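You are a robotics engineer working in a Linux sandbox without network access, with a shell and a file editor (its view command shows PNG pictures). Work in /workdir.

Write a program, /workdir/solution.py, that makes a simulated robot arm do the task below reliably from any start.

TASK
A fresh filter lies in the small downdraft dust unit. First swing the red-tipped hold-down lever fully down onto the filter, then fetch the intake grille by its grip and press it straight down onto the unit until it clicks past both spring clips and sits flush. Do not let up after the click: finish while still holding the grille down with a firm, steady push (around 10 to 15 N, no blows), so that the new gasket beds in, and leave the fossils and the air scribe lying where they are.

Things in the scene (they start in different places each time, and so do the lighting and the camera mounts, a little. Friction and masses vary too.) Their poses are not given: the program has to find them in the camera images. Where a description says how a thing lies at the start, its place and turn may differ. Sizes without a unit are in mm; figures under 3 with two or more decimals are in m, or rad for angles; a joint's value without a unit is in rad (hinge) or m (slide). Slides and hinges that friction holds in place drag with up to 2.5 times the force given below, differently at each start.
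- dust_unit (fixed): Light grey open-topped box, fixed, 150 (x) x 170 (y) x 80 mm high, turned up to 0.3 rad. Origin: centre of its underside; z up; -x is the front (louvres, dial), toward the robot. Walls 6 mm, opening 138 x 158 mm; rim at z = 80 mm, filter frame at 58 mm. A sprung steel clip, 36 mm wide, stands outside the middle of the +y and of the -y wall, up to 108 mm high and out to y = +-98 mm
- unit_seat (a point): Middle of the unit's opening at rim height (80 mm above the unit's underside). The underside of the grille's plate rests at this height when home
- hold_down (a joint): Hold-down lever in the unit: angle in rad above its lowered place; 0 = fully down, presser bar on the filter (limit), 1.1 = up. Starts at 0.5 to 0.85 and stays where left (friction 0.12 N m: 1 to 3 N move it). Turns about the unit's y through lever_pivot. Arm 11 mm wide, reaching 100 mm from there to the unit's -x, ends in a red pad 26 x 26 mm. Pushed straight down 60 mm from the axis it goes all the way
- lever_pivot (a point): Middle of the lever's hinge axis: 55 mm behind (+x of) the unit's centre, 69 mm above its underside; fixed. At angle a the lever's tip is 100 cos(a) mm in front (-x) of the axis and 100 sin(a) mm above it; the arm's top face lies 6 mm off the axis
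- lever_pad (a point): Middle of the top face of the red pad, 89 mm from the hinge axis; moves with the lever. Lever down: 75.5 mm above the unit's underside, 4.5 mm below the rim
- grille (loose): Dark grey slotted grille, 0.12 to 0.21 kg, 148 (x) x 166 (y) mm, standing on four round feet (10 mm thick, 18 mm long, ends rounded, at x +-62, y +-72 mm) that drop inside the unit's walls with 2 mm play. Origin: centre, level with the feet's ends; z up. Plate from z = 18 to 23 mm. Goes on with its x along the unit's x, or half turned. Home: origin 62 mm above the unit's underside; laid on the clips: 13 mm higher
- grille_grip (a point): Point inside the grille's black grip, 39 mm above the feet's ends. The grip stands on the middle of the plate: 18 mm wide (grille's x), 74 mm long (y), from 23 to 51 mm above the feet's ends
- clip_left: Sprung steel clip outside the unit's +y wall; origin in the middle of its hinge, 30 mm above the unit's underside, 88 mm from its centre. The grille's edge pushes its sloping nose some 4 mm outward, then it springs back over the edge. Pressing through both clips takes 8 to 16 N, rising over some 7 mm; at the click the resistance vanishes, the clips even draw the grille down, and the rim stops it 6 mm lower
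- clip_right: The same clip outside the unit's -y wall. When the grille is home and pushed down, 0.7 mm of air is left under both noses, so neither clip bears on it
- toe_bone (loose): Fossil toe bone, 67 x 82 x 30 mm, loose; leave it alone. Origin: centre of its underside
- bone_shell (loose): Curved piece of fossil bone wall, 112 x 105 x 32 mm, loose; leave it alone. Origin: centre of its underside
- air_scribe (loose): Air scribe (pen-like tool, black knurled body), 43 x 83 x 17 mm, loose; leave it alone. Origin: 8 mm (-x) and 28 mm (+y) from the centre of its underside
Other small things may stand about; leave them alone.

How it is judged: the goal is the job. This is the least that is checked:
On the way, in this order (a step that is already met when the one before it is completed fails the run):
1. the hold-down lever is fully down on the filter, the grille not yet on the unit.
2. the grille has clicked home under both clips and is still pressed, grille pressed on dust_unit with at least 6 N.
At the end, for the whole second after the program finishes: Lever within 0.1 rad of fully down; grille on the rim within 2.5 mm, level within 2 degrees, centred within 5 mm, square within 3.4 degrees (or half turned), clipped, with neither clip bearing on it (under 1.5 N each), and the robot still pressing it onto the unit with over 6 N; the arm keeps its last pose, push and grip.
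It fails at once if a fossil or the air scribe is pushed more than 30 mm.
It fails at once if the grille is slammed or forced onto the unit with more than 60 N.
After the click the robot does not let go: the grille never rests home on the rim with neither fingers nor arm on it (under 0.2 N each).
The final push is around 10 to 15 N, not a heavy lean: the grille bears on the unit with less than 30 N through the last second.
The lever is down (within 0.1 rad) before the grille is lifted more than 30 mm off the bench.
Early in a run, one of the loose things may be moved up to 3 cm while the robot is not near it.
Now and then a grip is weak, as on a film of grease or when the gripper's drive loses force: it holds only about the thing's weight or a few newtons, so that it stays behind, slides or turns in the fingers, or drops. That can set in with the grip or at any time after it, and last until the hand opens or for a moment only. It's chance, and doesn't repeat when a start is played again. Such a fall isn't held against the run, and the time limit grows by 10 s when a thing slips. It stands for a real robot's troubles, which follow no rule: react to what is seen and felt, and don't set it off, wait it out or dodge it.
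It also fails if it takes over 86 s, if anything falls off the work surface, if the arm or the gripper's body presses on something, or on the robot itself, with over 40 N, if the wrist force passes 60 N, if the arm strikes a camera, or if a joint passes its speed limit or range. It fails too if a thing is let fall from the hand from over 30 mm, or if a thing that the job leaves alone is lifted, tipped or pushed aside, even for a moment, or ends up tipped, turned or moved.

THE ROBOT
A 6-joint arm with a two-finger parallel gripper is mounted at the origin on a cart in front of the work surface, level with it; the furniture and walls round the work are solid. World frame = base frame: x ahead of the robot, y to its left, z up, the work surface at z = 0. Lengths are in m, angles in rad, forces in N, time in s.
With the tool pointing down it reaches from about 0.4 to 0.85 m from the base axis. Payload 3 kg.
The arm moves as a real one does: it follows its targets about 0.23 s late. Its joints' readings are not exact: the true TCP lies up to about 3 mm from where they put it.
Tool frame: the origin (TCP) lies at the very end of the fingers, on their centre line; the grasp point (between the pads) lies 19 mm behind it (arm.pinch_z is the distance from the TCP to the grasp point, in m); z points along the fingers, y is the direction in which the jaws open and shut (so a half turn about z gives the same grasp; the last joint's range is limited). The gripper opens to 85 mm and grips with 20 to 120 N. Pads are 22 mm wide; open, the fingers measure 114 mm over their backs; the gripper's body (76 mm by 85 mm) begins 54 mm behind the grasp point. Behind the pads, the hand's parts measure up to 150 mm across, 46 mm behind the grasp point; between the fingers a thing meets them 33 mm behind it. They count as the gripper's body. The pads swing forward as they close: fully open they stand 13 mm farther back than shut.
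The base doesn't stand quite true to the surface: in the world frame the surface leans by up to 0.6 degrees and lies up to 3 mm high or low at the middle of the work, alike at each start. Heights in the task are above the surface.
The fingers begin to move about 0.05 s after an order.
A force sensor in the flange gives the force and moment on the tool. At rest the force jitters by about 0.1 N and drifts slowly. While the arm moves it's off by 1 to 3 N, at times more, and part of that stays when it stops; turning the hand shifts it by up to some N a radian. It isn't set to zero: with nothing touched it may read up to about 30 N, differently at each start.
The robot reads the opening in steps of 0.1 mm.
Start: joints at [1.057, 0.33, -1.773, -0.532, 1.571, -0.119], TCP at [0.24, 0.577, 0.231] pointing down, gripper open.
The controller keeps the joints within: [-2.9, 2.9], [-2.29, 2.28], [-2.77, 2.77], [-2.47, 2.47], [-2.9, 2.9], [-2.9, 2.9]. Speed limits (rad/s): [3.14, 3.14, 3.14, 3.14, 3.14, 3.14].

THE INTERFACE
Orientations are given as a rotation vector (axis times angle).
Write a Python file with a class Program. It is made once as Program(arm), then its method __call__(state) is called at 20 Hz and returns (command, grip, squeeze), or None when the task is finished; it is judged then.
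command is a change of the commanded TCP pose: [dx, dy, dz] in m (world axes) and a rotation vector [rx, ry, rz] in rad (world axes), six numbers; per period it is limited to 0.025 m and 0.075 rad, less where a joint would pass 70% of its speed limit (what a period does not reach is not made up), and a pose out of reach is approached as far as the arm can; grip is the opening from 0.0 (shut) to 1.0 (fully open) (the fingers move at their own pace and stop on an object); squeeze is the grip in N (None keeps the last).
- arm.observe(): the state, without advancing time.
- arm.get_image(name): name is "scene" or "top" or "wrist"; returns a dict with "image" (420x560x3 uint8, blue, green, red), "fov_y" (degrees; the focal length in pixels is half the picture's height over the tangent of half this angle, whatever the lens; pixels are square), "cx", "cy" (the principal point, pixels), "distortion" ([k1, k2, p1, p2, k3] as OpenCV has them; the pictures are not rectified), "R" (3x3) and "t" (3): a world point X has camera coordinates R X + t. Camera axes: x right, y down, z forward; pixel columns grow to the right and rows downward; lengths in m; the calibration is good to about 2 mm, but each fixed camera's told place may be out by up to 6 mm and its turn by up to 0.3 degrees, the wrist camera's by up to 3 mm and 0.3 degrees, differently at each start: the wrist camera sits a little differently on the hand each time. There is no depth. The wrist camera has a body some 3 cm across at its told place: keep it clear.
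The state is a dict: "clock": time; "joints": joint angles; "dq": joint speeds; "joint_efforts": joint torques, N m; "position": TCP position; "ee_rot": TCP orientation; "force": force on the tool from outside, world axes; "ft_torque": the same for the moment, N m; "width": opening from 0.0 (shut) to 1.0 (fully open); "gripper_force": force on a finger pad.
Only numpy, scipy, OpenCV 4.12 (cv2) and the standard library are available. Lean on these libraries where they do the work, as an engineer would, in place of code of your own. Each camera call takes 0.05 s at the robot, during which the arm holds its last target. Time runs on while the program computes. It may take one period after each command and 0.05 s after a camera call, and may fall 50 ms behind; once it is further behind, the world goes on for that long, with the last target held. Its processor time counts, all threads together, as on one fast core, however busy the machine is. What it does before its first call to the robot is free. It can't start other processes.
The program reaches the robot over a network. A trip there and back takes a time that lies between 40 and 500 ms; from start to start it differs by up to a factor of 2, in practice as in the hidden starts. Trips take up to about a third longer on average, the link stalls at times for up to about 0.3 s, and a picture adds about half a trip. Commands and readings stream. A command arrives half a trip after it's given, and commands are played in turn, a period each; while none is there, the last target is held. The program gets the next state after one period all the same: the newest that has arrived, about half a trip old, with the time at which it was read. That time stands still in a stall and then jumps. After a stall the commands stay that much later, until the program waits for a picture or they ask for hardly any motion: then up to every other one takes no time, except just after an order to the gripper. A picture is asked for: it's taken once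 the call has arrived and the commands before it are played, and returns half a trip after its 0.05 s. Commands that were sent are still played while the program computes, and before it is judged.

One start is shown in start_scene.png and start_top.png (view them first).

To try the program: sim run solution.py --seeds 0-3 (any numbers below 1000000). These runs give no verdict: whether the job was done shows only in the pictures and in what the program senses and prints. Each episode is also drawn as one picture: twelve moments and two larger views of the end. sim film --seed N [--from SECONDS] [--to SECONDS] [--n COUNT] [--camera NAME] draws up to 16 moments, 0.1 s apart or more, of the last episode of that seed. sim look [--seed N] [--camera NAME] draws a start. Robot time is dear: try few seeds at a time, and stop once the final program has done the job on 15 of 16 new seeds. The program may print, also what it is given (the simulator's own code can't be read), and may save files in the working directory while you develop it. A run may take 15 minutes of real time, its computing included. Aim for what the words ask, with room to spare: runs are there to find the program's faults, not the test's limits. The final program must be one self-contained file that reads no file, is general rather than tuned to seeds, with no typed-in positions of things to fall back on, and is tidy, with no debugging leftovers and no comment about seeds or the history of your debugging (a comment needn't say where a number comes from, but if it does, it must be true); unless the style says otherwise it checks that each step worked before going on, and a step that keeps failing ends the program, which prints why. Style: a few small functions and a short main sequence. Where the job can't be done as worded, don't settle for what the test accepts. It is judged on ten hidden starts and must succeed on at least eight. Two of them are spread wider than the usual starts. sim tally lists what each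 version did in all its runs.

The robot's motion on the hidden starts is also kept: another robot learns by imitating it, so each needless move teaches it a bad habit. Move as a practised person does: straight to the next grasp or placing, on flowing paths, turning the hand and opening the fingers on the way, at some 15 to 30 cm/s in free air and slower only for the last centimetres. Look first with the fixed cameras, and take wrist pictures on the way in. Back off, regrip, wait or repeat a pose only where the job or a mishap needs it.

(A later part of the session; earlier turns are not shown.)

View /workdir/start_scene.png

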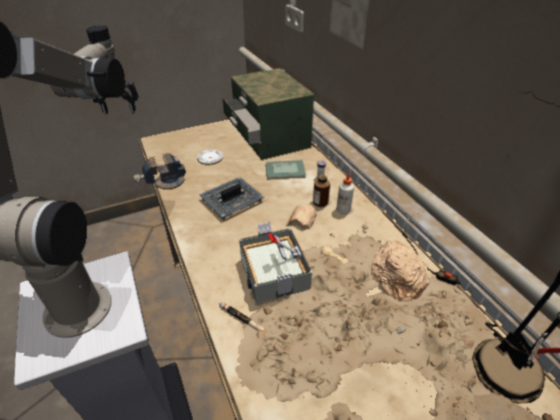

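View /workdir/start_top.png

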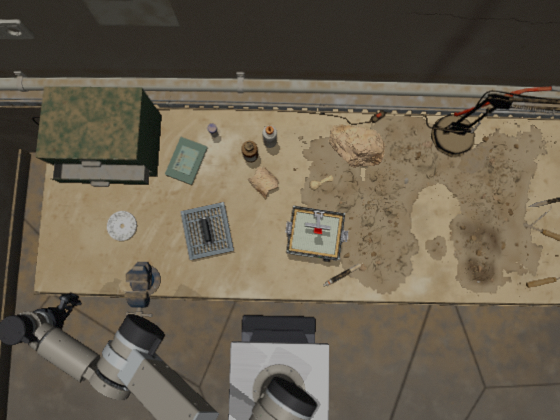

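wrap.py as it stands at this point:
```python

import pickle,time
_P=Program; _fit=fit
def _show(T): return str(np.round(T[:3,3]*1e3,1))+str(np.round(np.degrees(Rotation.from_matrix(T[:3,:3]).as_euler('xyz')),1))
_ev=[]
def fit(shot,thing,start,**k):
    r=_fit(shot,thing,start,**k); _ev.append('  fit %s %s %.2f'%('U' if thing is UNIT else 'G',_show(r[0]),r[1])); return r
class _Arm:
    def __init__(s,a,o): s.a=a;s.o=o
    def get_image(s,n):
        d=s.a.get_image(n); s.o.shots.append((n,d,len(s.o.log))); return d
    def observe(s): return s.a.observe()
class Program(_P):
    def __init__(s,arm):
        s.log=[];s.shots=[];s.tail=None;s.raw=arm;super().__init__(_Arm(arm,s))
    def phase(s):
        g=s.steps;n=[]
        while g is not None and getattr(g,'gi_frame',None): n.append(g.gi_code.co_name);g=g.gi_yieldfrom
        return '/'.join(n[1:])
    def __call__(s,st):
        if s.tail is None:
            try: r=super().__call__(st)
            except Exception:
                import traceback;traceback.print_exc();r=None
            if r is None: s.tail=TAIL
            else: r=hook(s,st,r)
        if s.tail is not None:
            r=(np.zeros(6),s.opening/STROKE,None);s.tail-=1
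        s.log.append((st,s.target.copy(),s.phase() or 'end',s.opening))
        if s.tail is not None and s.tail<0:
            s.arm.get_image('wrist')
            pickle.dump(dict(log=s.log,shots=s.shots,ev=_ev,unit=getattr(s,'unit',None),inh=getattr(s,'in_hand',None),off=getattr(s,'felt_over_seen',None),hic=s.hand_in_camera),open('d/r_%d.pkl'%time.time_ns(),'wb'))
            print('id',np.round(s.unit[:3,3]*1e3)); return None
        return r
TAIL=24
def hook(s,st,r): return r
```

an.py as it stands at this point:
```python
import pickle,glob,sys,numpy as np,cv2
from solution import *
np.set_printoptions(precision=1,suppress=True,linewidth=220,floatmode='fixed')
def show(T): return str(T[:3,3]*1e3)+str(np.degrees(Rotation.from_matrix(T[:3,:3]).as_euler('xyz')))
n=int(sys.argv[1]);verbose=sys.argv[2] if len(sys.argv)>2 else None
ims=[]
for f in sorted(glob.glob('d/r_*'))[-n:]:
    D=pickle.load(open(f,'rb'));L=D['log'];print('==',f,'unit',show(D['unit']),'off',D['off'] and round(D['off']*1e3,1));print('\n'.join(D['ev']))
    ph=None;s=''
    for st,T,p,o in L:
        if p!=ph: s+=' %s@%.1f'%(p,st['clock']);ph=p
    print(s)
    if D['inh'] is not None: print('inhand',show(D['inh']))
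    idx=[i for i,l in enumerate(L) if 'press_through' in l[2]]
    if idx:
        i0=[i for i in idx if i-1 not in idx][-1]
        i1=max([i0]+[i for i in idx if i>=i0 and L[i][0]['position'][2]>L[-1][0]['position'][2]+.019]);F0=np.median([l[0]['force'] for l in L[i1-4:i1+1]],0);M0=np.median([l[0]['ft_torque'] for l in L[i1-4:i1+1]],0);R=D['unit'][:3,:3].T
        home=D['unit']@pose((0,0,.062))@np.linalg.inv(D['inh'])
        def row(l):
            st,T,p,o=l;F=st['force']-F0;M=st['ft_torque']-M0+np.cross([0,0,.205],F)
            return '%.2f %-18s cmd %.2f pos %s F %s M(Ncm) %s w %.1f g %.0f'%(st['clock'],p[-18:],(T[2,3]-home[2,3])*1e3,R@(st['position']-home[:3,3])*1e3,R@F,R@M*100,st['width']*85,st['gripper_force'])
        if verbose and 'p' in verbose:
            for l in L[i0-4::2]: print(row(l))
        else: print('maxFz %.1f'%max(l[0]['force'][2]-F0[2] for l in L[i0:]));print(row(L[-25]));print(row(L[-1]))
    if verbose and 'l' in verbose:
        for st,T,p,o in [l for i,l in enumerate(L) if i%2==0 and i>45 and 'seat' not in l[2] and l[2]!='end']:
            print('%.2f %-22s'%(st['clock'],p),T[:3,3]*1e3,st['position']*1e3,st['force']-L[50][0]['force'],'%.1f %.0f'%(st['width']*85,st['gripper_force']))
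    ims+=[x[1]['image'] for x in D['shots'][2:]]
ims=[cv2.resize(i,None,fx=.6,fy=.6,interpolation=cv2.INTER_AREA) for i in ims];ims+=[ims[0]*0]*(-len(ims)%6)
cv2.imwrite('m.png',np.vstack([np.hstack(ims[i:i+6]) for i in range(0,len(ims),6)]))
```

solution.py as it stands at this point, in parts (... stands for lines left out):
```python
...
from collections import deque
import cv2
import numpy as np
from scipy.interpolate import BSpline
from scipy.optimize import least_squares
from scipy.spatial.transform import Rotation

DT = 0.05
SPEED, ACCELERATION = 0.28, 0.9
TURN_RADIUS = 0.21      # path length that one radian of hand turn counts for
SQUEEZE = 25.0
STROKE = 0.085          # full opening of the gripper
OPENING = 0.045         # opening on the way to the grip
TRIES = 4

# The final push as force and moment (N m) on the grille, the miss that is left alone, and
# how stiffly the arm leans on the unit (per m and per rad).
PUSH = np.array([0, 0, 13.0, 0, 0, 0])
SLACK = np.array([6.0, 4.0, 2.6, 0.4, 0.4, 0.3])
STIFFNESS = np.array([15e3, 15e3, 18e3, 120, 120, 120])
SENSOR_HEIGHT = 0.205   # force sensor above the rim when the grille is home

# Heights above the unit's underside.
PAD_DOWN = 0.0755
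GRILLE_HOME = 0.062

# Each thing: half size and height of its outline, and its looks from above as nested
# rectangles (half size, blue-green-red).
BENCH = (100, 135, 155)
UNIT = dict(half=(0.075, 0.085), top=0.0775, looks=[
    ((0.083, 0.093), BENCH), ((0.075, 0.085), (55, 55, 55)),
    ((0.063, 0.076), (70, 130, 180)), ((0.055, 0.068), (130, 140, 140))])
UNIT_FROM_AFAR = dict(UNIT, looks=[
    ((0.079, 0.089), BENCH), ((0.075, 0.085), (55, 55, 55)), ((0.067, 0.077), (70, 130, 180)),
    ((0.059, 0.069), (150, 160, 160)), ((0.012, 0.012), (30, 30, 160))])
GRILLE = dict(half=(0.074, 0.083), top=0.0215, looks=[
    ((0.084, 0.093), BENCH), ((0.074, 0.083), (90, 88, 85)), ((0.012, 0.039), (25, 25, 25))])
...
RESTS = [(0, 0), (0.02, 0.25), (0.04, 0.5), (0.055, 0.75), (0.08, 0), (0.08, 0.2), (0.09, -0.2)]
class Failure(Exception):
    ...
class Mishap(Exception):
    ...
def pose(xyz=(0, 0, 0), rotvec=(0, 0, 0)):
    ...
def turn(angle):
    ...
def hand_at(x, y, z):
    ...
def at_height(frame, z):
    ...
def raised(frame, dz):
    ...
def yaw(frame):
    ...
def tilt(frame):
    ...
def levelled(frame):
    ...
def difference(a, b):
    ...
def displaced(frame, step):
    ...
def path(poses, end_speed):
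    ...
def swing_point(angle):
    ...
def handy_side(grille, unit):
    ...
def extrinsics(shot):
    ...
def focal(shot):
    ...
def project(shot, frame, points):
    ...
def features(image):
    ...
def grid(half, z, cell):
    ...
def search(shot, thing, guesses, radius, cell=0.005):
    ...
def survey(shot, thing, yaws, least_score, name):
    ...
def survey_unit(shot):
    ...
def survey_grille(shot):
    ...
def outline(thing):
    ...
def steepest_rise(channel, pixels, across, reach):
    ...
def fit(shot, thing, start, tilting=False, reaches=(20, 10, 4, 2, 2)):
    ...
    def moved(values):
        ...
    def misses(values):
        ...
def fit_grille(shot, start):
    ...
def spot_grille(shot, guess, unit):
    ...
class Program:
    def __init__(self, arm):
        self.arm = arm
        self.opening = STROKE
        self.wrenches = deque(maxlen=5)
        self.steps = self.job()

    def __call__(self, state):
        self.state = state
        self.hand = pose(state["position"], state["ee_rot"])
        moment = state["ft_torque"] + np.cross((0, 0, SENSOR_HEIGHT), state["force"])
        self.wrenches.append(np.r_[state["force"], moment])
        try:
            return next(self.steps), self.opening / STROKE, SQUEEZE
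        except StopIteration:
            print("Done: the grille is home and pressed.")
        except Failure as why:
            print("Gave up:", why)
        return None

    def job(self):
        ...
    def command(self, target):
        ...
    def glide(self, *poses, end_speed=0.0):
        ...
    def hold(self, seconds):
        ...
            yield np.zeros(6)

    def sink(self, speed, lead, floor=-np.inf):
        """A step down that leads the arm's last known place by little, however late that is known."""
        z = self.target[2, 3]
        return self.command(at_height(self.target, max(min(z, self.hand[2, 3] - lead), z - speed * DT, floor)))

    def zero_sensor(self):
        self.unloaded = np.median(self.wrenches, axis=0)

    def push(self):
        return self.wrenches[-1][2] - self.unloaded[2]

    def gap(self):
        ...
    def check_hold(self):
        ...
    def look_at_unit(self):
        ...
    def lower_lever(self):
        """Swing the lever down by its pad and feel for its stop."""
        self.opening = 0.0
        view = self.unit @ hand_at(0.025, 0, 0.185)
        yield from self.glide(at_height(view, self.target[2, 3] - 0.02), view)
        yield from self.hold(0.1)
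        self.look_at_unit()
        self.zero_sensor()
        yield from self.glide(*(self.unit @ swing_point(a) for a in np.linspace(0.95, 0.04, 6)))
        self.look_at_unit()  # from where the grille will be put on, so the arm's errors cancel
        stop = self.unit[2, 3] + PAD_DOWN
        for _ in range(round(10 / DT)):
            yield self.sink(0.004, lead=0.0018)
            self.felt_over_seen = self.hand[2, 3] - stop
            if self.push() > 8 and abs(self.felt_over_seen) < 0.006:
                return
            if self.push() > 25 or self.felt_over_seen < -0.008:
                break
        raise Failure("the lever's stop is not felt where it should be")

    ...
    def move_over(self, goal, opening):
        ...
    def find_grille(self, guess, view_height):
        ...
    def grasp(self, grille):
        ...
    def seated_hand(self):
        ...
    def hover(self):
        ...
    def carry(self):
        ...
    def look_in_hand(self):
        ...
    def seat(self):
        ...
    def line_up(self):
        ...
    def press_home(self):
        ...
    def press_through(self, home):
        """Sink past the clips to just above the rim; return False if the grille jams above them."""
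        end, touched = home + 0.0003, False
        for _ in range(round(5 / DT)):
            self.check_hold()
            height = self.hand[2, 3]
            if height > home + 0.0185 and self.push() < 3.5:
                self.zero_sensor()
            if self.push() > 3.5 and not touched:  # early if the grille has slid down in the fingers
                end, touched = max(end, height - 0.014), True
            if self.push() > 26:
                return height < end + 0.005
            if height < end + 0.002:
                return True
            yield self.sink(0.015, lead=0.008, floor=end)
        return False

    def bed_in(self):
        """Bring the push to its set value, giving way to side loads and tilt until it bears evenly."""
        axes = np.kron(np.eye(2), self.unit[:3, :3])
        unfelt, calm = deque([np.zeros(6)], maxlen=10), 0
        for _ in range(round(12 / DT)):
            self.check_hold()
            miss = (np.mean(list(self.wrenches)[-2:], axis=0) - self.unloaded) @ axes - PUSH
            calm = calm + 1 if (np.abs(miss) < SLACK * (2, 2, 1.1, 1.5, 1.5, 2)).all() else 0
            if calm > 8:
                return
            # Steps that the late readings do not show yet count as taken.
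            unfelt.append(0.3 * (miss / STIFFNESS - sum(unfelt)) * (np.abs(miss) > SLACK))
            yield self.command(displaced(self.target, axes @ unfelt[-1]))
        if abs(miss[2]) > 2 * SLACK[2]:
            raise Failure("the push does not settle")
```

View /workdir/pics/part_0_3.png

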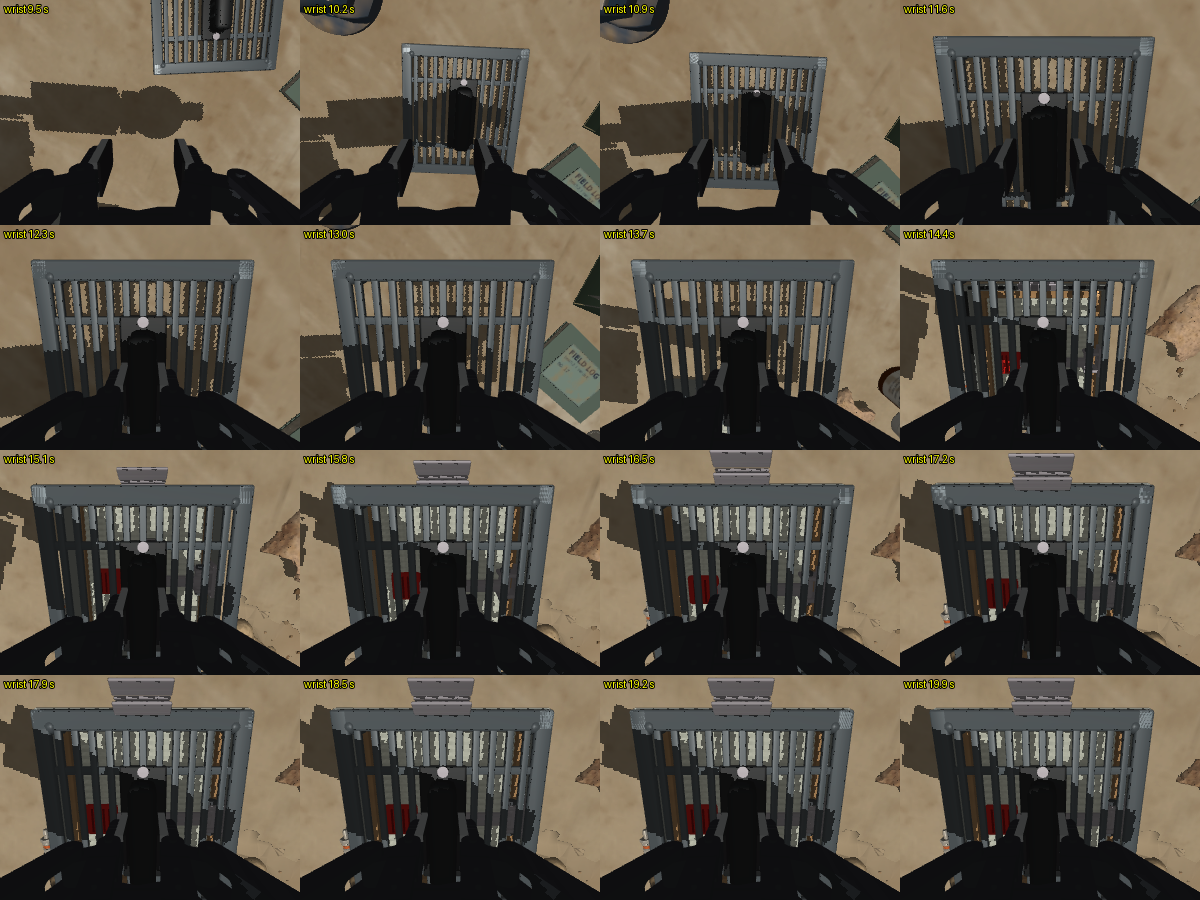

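```bash
cd /workdir; python3 - <<'E'
s=open('wrap.py').read()
s=s.replace("d=s.a.get_image(n); s.o.shots.append((n,d,len(s.o.log))); return d","d=s.a.get_image(n); s.o.put('shot',(n,d,len(s.o.log))); return d")
s=s.replace("s.log=[];s.shots=[];","s.f=open('d/q_%d.pkl'%time.time_ns(),'wb');s.log=[];")
s=s.replace("    def phase(s):","    def put(s,k,v): pickle.dump((k,v),s.f); s.f.flush()\n    def phase(s):")
s=s.replace("        if s.tail is not None and s.tail<0:","""        s.put('log',s.log[-1])
        while _ev: s.put('ev',_ev.pop(0))
        s.put('var',dict(unit=getattr(s,'unit',None),off=getattr(s,'felt_over_seen',None),hic=s.hand_in_camera))
        if 'line_up' in s.log[-1][2]: s.put('var',dict(inh=s.in_hand))
        if s.tail is not None and s.tail<0:""")
s='\n'.join(l for l in s.split('\n') if 'pickle.dump(dict(log' not in l)
open('wrap.py','w').write(s)
s=open('an.py').read()
s=s.replace("n=int(sys","""def load(f):
    D=dict(log=[],shots=[],ev=[],inh=None);h=open(f,'rb')
    while 1:
        try:k,v=pickle.load(h)
        except Exception:return D
        if k=='var':D.update(v)
        else:D[{'shot':'shots'}.get(k,k)].append(v)
n=int(sys""").replace("d/r_*","d/q_*").replace("D=pickle.load(open(f,'rb'))","D=load(f)")
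open('an.py','w').write(s)
E
cat solution.py wrap.py > dev.py; sim run dev.py --seeds 3; python3 an.py 1 p | cut -c1-160
```

```text
seed 3: stopped at 19.77 s: the force at the wrist passed 60 N (19.77 s, 0.13 s of it while the program computed)
  peaks (forces smoothed over 0.04 s; joint_speed as a share of its limit): {'wrist_N': 61.19, 'joint_speed': 0.26}
seed 3 drawn, picture: /workdir/pics/film_11_3.png
1 run
== d/q_1799215741607239393.pkl unit [516.1 -36.9  -2.6][ 0.0  0.0 11.4] off -0.8
  fit U [518.  -51.2  -2.8][ 0.   0.  11.4] 0.60
  fit U [519.4 -53.2  -2.6][ 0.   0.  11.4] 0.54
  fit U [516.1 -36.9  -2.6][ 0.   0.  11.4] 0.71
  fit G [535.6 377.4  -1.5][-0.2  0.1 22.9] 0.85
  fit G [535.6 377.4  -1.5][ 0.   0.  22.9] 0.85
  fit G [519.4  -9.6 121.6][-0.1 -0.2 11.2] 0.61
  fit G [519.5  -9.6 121.6][ 0.   0.  11.3] 0.61
 lower_lever/glide@0.0 lower_lever/hold@3.5 lower_lever/glide@3.6 lower_lever@4.8 find_grille/move_over@7.7 grasp/glide@9.8 grasp/hold@11.0 grasp@11.3 carry@11.
inhand [-0.3  0.7 24.4][-179.9   -0.4   90.0]
14.61 seat/line_up       cmd 30.03 pos [ 1.9 10.9 56.1] F [-0.8  0.8 -0.3] M(Ncm) [-16.5 -16.3   2.9] w 17.4 g 30
14.71 seat/line_up       cmd 21.71 pos [ 1.5 10.2 55.5] F [-1.0  1.2 -0.3] M(Ncm) [-23.9 -18.6   0.6] w 17.4 g 30
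14.82 home/press_through cmd 20.00 pos [ 1.2  8.4 53.0] F [-0.3  0.5  0.9] M(Ncm) [-7.2 -7.7  0.1] w 17.4 g 30
14.92 home/press_through cmd 20.00 pos [ 0.9  5.3 47.1] F [-0.8 -0.4 -0.0] M(Ncm) [  8.4 -17.3  -0.5] w 17.4 g 30
14.93 home/press_through cmd 20.00 pos [ 0.9  4.7 45.6] F [-0.9  0.1  0.6] M(Ncm) [ -2.9 -18.5   0.7] w 17.4 g 30
14.93 home/press_through cmd 20.00 pos [ 0.9  4.7 45.6] F [-0.9  0.1  0.6] M(Ncm) [ -2.9 -18.5   0.7] w 17.4 g 30
15.22 home/press_through cmd 18.70 pos [ 0.1  0.3 24.3] F [-0.7  0.2  0.5] M(Ncm) [ -2.7 -12.0   1.7] w 17.4 g 30
15.30 home/press_through cmd 17.20 pos [ 0.0  0.1 22.5] F [-0.6  0.2 -0.0] M(Ncm) [ -2.3 -10.9   0.3] w 17.4 g 30
15.43 home/press_through cmd 15.70 pos [ 0.0 -0.0 21.3] F [-0.2 -0.1  0.1] M(Ncm) [ 2.5 -3.2 -1.1] w 17.4 g 30
15.53 home/press_through cmd 14.20 pos [ 0.2  0.2 20.8] F [-0.1  0.0 -0.2] M(Ncm) [-0.1 -0.3  0.9] w 17.4 g 30
15.60 home/press_through cmd 12.70 pos [ 0.2  0.2 20.3] F [-0.4  0.6  0.0] M(Ncm) [-12.8  -7.5   1.8] w 17.4 g 30
15.72 home/press_through cmd 11.20 pos [ 0.1  0.2 19.0] F [ 0.6 -0.3 -0.1] M(Ncm) [ 6.2 11.5 -1.1] w 17.4 g 30
15.82 home/press_through cmd 9.70 pos [ 0.1  0.2 17.5] F [ 0.1 -0.9  0.7] M(Ncm) [18.4  3.4  0.6] w 17.4 g 30
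15.93 home/press_through cmd 8.20 pos [ 0.1  0.2 16.0] F [-0.2 -0.2  0.8] M(Ncm) [ 6.2 -4.7  0.4] w 17.4 g 30
16.01 home/press_through cmd 6.80 pos [ 0.1  0.2 14.8] F [-0.2 -0.2  0.0] M(Ncm) [ 3.5 -2.4  1.9] w 17.4 g 30
16.12 home/press_through cmd 5.30 pos [ 0.3 -0.0 13.3] F [-0.9 -3.1  2.3] M(Ncm) [ 24.6 -13.9   4.3] w 17.4 g 30
16.21 home/press_through cmd 4.15 pos [ 0.4 -0.1 12.1] F [-0.6 -0.5  5.3] M(Ncm) [ 4.6 -4.9  3.8] w 17.4 g 31
16.28 home/press_through cmd 3.14 pos [ 0.4 -0.1 11.1] F [-0.5 -0.6  7.0] M(Ncm) [ 4.1 -4.0  2.7] w 17.4 g 31
16.43 home/press_through cmd 1.64 pos [ 0.5 -0.1  9.1] F [-1.4 -0.8  8.9] M(Ncm) [  6.9 -20.9   1.7] w 17.4 g 31
16.52 home/press_through cmd 0.30 pos [ 0.6 -0.2  7.8] F [-1.1 -0.5 10.1] M(Ncm) [ -1.9 -11.5   0.8] w 17.4 g 31
16.62 home/press_through cmd 0.30 pos [ 0.5 -0.2  6.5] F [-0.3  0.6  6.3] M(Ncm) [-50.9 -12.8  -2.8] w 17.4 g 31
16.68 home/press_through cmd 0.30 pos [0.1 0.1 5.2] F [-0.1  0.5 -0.5] M(Ncm) [-31.2 -11.9   0.0] w 17.4 g 30
16.82 /press_home/bed_in cmd -0.06 pos [-0.9  0.5  2.2] F [-0.8 -0.3 -8.5] M(Ncm) [-1.7 -4.2  2.5] w 17.4 g 29
16.93 /press_home/bed_in cmd -0.42 pos [-0.4  0.3  1.5] F [-1.0  1.4 -2.7] M(Ncm) [-17.3  -6.9  -0.1] w 17.4 g 29
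17.02 /press_home/bed_in cmd -0.46 pos [-0.0  0.1  1.4] F [-0.5  1.4 -0.4] M(Ncm) [-5.9 -7.2  1.8] w 17.4 g 30
17.12 /press_home/bed_in cmd -0.45 pos [0.1 0.1 1.2] F [-0.3  0.5  0.2] M(Ncm) [-3.1 -3.2 -0.2] w 17.4 g 30
17.21 /press_home/bed_in cmd -0.42 pos [0.1 0.0 1.0] F [0.1 0.5 0.5] M(Ncm) [-8.6  1.0  0.2] w 17.4 g 30
17.32 /press_home/bed_in cmd -0.41 pos [0.2 0.0 0.6] F [0.1 0.4 0.5] M(Ncm) [-5.8  2.0  2.0] w 17.4 g 30
17.40 /press_home/bed_in cmd -0.66 pos [0.2 0.0 0.4] F [-0.8  1.0  0.4] M(Ncm) [-17.3 -15.8   0.6] w 17.4 g 30
17.51 /press_home/bed_in cmd -0.89 pos [ 0.2 -0.0  0.3] F [-0.5  0.6  1.2] M(Ncm) [-5.3 -5.3  2.8] w 17.4 g 30
17.61 /press_home/bed_in cmd -1.00 pos [0.2 0.0 0.3] F [-0.4  0.6  1.5] M(Ncm) [-4.2 -1.2  1.1] w 17.4 g 30
17.73 /press_home/bed_in cmd -1.04 pos [0.2 0.0 0.3] F [-0.2  0.6  1.7] M(Ncm) [-5.3  5.0  1.7] w 17.4 g 30
17.81 /press_home/bed_in cmd -1.04 pos [ 0.2 -0.0  0.2] F [-0.5  0.9  2.0] M(Ncm) [-9.1  4.3  4.7] w 17.4 g 30
17.93 /press_home/bed_in cmd -1.04 pos [ 0.3 -0.0  0.0] F [-0.4  1.1  3.4] M(Ncm) [-1.9 23.8  3.7] w 17.4 g 30
18.02 /press_home/bed_in cmd -1.14 pos [ 0.4  0.0 -0.1] F [-0.8 -0.3  4.5] M(Ncm) [17.9 22.0 10.0] w 17.4 g 30
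18.11 /press_home/bed_in cmd -1.27 pos [ 0.4  0.1 -0.1] F [-1.7 -0.5  5.1] M(Ncm) [23.8 15.7 10.9] w 17.4 g 31
18.23 /press_home/bed_in cmd -1.35 pos [ 0.4  0.1 -0.2] F [-1.0 -0.5  6.1] M(Ncm) [25.4 36.9  8.9] w 17.4 g 31
18.32 /press_home/bed_in cmd -1.38 pos [ 0.4  0.1 -0.2] F [-1.0 -0.6  6.3] M(Ncm) [25.7 36.5  8.5] w 17.4 g 31
18.38 /press_home/bed_in cmd -1.39 pos [ 0.4  0.1 -0.2] F [-0.8 -0.5  6.7] M(Ncm) [24.9 44.5  7.2] w 17.4 g 31
18.52 /press_home/bed_in cmd -1.37 pos [ 0.4  0.1 -0.3] F [ 2.0 -1.1  9.4] M(Ncm) [32.4 65.6  5.9] w 17.4 g 31
18.62 /press_home/bed_in cmd -1.38 pos [ 0.4  0.1 -0.3] F [ 2.1 -1.2  9.7] M(Ncm) [34.2 67.8  5.7] w 17.4 g 31
18.69 /press_home/bed_in cmd -1.42 pos [ 0.4  0.1 -0.3] F [ 1.9 -0.8  9.9] M(Ncm) [27.3 69.2  6.1] w 17.4 g 31
18.83 /press_home/bed_in cmd -1.47 pos [ 0.4  0.1 -0.4] F [ 2.4 -0.9 10.1] M(Ncm) [32.1 76.5  4.3] w 17.4 g 31
18.93 /press_home/bed_in cmd -1.50 pos [ 0.4  0.1 -0.4] F [ 2.0 -0.6 10.3] M(Ncm) [25.4 68.5  4.2] w 17.4 g 31
19.02 /press_home/bed_in cmd -1.52 pos [ 0.4  0.1 -0.4] F [ 2.3 -1.0 10.4] M(Ncm) [36.1 75.1  5.4] w 17.4 g 31
19.12 /press_home/bed_in cmd -1.52 pos [ 0.4  0.1 -0.4] F [ 1.9 -0.6 10.4] M(Ncm) [25.7 67.6  4.5] w 17.4 g 31
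19.23 /press_home/bed_in cmd -1.53 pos [ 0.4  0.1 -0.4] F [ 1.7 -0.7 10.1] M(Ncm) [27.4 65.2  3.2] w 17.4 g 31
19.28 /press_home/bed_in cmd -1.54 pos [ 0.4  0.1 -0.4] F [ 2.0 -0.9 10.5] M(Ncm) [31.5 68.0  4.2] w 17.4 g 31
19.43 /press_home/bed_in cmd -1.42 pos [ 0.3  0.1 -0.5] F [ 4.8 -2.2 21.1] M(Ncm) [27.1 69.4  3.1] w 17.4 g 33
19.49 /press_home/bed_in cmd -1.10 pos [ 0.2  0.2 -0.5] F [ 7.2 -3.2 27.2] M(Ncm) [29.3 65.5  4.7] w 17.4 g 34
19.62 /press_home/bed_in cmd -0.71 pos [ 0.2  0.2 -0.6] F [-4.2  1.4 46.0] M(Ncm) [16.7 34.2  5.3] w 17.4 g 36
```

```bash
cd /workdir; python3 - <<'E'
s=open('solution.py').read()
def rep(a,b):
    global s
    assert s.count(a)==1,a
    s=s.replace(a,b)
i=s.index('\n# The final push as force');j=s.index('\n# Heights above')
s=s[:i]+'''PUSH, PUSH_SLACK = 13.7, 2.5    # grille on unit: the final push plus the grille's weight
STIFFNESS = 18e3        # N/m, of the arm leaning on the unit
'''+s[j:]
rep('SQUEEZE = 25.0','SQUEEZE = 22.0          # light, so that the grille can settle flat in the fingers')
rep('self.wrenches = deque(maxlen=5)','self.forces = deque(maxlen=5)')
rep('''        moment = state["ft_torque"] + np.cross((0, 0, SENSOR_HEIGHT), state["force"])
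        self.wrenches.append(np.r_[state["force"], moment])
''','''        self.forces.append(state["force"][2])
''')
rep('np.median(self.wrenches, axis=0)','np.median(self.forces)')
rep('self.wrenches[-1][2] - self.unloaded[2]','self.forces[-1] - self.unloaded')
i=s.index('    def sink(');j=s.index('    def zero_sensor')
s=s[:i]+'''    def sink(self, speed, floor):
        """A step down. A floor just under the arm's last known place limits the force, however late that is known."""
        z = self.target[2, 3]
        return self.command(at_height(self.target, min(z, max(z - speed * DT, floor))))

'''+s[j:]
rep('self.sink(0.004, lead=0.0018)','self.sink(0.004, self.hand[2, 3] - 0.0018)')
rep('self.sink(0.015, lead=0.008, floor=end)','self.sink(0.015, max(end, min(height - 0.008, end + 0.010)))')
rep('home + 0.0003, False','home - 0.0002, False')
rep('height - 0.014)','height - 0.0145)')
rep('self.push() > 26','self.push() > 24')
i=s.index('    def bed_in')
s=s[:i]+'''    def bed_in(self):
        """Bring the push to its set value, and return once it has stayed there."""
        unfelt, calm = deque(maxlen=10), 0
        for _ in range(round(10 / DT)):
            self.check_hold()
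            miss = PUSH - self.push()
            calm = calm + 1 if abs(miss) < 1.1 * PUSH_SLACK else 0
            if calm > 8:
                return
            # Steps that the late readings do not show yet count as taken.
            unfelt.append(0.3 * (miss / STIFFNESS - sum(unfelt)) if abs(miss) > PUSH_SLACK else 0.0)
            yield self.command(raised(self.target, -unfelt[-1]))
        if abs(miss) > 2 * PUSH_SLACK:
            raise Failure("the push does not settle")
'''
open('solution.py','w').write(s)
E
cat solution.py wrap.py > dev.py; sim run dev.py --seeds 3,13,14,21 ; python3 an.py 4
```

View /workdir/m.png

```text
seed 3: ran (35.19 s, 0.21 s of it while the program computed)
  peaks (forces smoothed over 0.04 s; joint_speed as a share of its limit): {'wrist_N': 57.07, 'joint_speed': 0.43}
  printed:
    Fetching the grille again: it slipped out of the fingers
    The grille does not go in; lining it up again.
    The grille does not go in; lining it up again.
    The grille does not go in; lining it up again.
    The grille does not go in; lining it up again.
    Gave up: the grille does not go into the unit
    id [516. -37.  -3.]
seed 13: ran (22.47 s, 0.22 s of it while the program computed)
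  peaks (forces smoothed over 0.04 s; joint_speed as a share of its limit): {'wrist_N': 30.09, 'joint_speed': 0.33}
  printed:
    Done: the grille is home and pressed.
    id [585.  67.  -1.]
seed 14: ran (23.07 s, 0.24 s of it while the program computed)
  peaks (forces smoothed over 0.04 s; joint_speed as a share of its limit): {'wrist_N': 31.74, 'joint_speed': 0.43}
  printed:
    Done: the grille is home and pressed.
    id [588. 119.  -2.]
seed 21: ran (22.9 s, 0.13 s of it while the program computed)
  peaks (forces smoothed over 0.04 s; joint_speed as a share of its limit): {'wrist_N': 27.9, 'joint_speed': 0.32}
  printed:
    Done: the grille is home and pressed.
    id [452. -48.  -4.]
seed 3 drawn, picture: /workdir/pics/film_15_3.png
seed 13 drawn, picture: /workdir/pics/film_15_13.png
seed 14 drawn, picture: /workdir/pics/film_15_14.png
seed 21 drawn, picture: /workdir/pics/film_15_21.png
4 run
== d/q_1799215862311355882.pkl unit [588.1 119.1  -2.0][ 0.0  0.0 20.9] off 0.0
  fit U [586.9 119.8  -1.6][ 0.  0. 21.] 0.71
  fit U [588.1 119.1  -2. ][ 0.   0.  20.9] 0.59
  fit G [438.1 251.3  -3.3][  0.2   1.  -48.3] 0.85
  fit G [438.  251.2  -3.3][  0.    0.  -48.3] 0.85
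  fit G [572.4 141.3 123.3][ 0.3 -0.8 17.4] 0.62
  fit G [572.7 141.3 123.4][ 0.   0.  17.5] 0.63
  fit G [587.7 120.5  59.8][ 0.3 -0.9 20.8] 0.65
  fit G [588.  120.6  59.8][ 0.   0.  20.8] 0.64
 lower_lever/glide@0.0 lower_lever/hold@3.5 lower_lever/glide@3.5 lower_lever@4.8 find_grille/move_over@8.1 grasp/glide@10.0 grasp/hold@11.3 grasp@11.5 carry@12.1 seat/line_up@14.1 seat/press_home/press_through@15.0 seat/press_home/bed_in@17.0 end@19.9
inhand [ 0.4  1.2 25.3][180.0  -0.3  90.0]
maxFz 13.1
19.94 end                cmd -1.62 pos [ 0.7 -0.1 -0.2] F [-4.9  1.5 12.6] M(Ncm) [-16.1  37.4   1.3] w 17.4 g 30
21.15 end                cmd -1.62 pos [ 0.7 -0.1 -0.2] F [-4.7  1.6 12.8] M(Ncm) [-16.9  40.7  -0.8] w 17.4 g 30
== d/q_1799215862311748368.pkl unit [516.1 -36.9  -2.6][ 0.0  0.0 11.4] off -0.7
  fit U [518.  -50.9  -2.7][ 0.   0.  11.4] 0.60
  fit U [519.4 -53.   -2.6][ 0.   0.  11.4] 0.54
  fit U [516.1 -36.9  -2.6][ 0.   0.  11.4] 0.70
  fit G [535.6 377.4  -1.5][-0.1  0.2 22.9] 0.85
  fit G [535.6 377.4  -1.5][ 0.   0.  22.9] 0.85
  fit G [536.2 376.5  -1.3][-0.2 -0.2 22.9] 0.90
  fit G [536.2 376.5  -1.2][ 0.   0.  22.9] 0.90
  fit G [519.3  -8.3 117.2][ 0.1 -1.  12.1] 0.35
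  fit G [524.6 -31.7 116.8][ 0.   0.  12.1] 0.29
  fit G [515.4   8.5 103.4][ 0.1  0.2 12.3] 0.00
  fit G [515.4   8.5 103.4][ 0.   0.  12.3] 0.00
  fit G [521.1  -2.5 118.5][ 0.1  9.6 12.1] 0.57
  fit G [514.  -19.   74.5][ 4.1 -9.9 11.6] 0.57
  fit G [512.  -16.6 104. ][ 0.9 -2.3 11.9] 0.59
  fit G [514.2 -16.3 108.9][ 0.5  0.8 11.8] 0.59
  fit G [514.  -16.5 109.3][ 0.   0.  11.8] 0.60
  fit G [511.8 -14.3 106.1][ 5.   1.7 10.8] 0.60
 lower_lever/glide@0.0 lower_lever/hold@3.5 lower_lever/glide@3.6 lower_lever@4.8 find_grille/move_over@7.8 grasp/glide@9.9 grasp/hold@11.0 grasp@11.3 carry@11.8 find_grille/move_over@12.5 grasp/glide@13.1 grasp/hold@14.5 grasp@14.7 carry@15.2 seat/line_up@17.5 seat/press_home/press_through@18.6 seat/press_home/bed_in@19.6 seat/press_home/press_through@23.8 seat/glide@24.7 seat/hold@25.2 seat/line_up@25.5 seat/press_home/press_through@26.2 seat/glide@27.0 seat/hold@27.5 seat/line_up@27.8 seat/press_home/press_through@28.5 seat/glide@29.2 seat/hold@29.8 seat/line_up@30.0 seat/press_home/press_through@30.7 seat/glide@31.6 seat/hold@32.1 end@32.3
inhand [-4.9  0.4 25.7][-171.6    0.4   90.7]
maxFz 56.3
32.27 end                cmd 55.00 pos [ 0.3 19.2 34.0] F [0.5 0.2 0.6] M(Ncm) [ 6.3 12.5 -1.9] w 17.5 g 29
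33.49 end                cmd 55.00 pos [ 3.5 23.4 55.9] F [0.7 0.6 0.8] M(Ncm) [-1.5 16.4  0.5] w 17.5 g 29
== d/q_1799215862311790779.pkl unit [451.8 -48.2  -3.6][ 0.0  0.0 -5.5] off -0.2
  fit U [451.4 -46.8  -3.7][ 0.   0.  -5.5] 0.67
  fit U [451.8 -48.2  -3.6][ 0.   0.  -5.5] 0.64
  fit G [572.  303.5  -1.7][  0.2   0.3 -27.6] 0.77
  fit G [571.9 303.4  -1.7][  0.    0.  -27.6] 0.77
  fit G [458.9 -18.7 113.2][ 0.1  1.  -6. ] 0.60
  fit G [458.6 -18.7 113.3][ 0.   0.  -6.1] 0.60
  fit G [452.9 -46.8  58. ][ 0.3 -0.1 -5.5] 0.61
  fit G [452.9 -46.9  58.1][ 0.   0.  -5.5] 0.61
 lower_lever/glide@0.0 lower_lever/hold@3.5 lower_lever/glide@3.6 lower_lever@4.8 find_grille/move_over@7.9 grasp/glide@9.8 grasp/hold@11.3 grasp@11.5 carry@12.0 seat/line_up@14.2 seat/press_home/press_through@15.0 seat/press_home/bed_in@16.9 end@19.9
inhand [-0.4  0.6 25.4][179.9   0.6  90.0]
maxFz 12.8
19.88 end                cmd -1.44 pos [ 0.6 -0.2 -0.2] F [-4.1  0.2 12.4] M(Ncm) [ 10.0 -70.8   1.4] w 17.4 g 30
21.09 end                cmd -1.44 pos [ 0.6 -0.2 -0.2] F [-4.0  0.4 12.4] M(Ncm) [  5.6 -67.0   1.3] w 17.4 g 30
== d/q_1799215862340763711.pkl unit [584.6  67.5  -1.3][0.0 0.0 0.3] off -0.9
  fit U [584.1  67.5  -1.6][0.  0.  0.4] 0.75
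  fit U [584.6  67.5  -1.3][0.  0.  0.3] 0.64
  fit G [455.6 237.9  -2.3][ 0.1 -0.4 28.7] 0.85
  fit G [455.6 237.9  -2.4][ 0.   0.  28.8] 0.85
  fit G [579.7  83.5 116.7][0.2 0.2 0.9] 0.62
  fit G [579.6  83.4 116.8][0.  0.  0.9] 0.63
  fit G [585.8  69.   60.1][0.4 0.7 0.4] 0.62
  fit G [585.6  68.9  60.3][0.  0.  0.3] 0.62
 lower_lever/glide@0.0 lower_lever/hold@3.6 lower_lever/glide@3.7 lower_lever@5.0 find_grille/move_over@8.4 grasp/glide@9.8 grasp/hold@11.1 grasp@11.3 carry@11.8 seat/line_up@13.5 seat/press_home/press_through@14.5 seat/press_home/bed_in@16.3 end@19.4
inhand [-0.9  2.0 24.8][179.9   0.3  90.1]
maxFz 12.5
19.41 end                cmd -1.83 pos [ 0.7  0.0 -0.4] F [-5.3  0.0 12.3] M(Ncm) [  8.3 -46.4  -0.4] w 17.4 g 29
20.60 end                cmd -1.83 pos [ 0.7  0.0 -0.4] F [-5.2 -0.2 12.4] M(Ncm) [ 12.4 -43.9  -0.8] w 17.4 g 29
```

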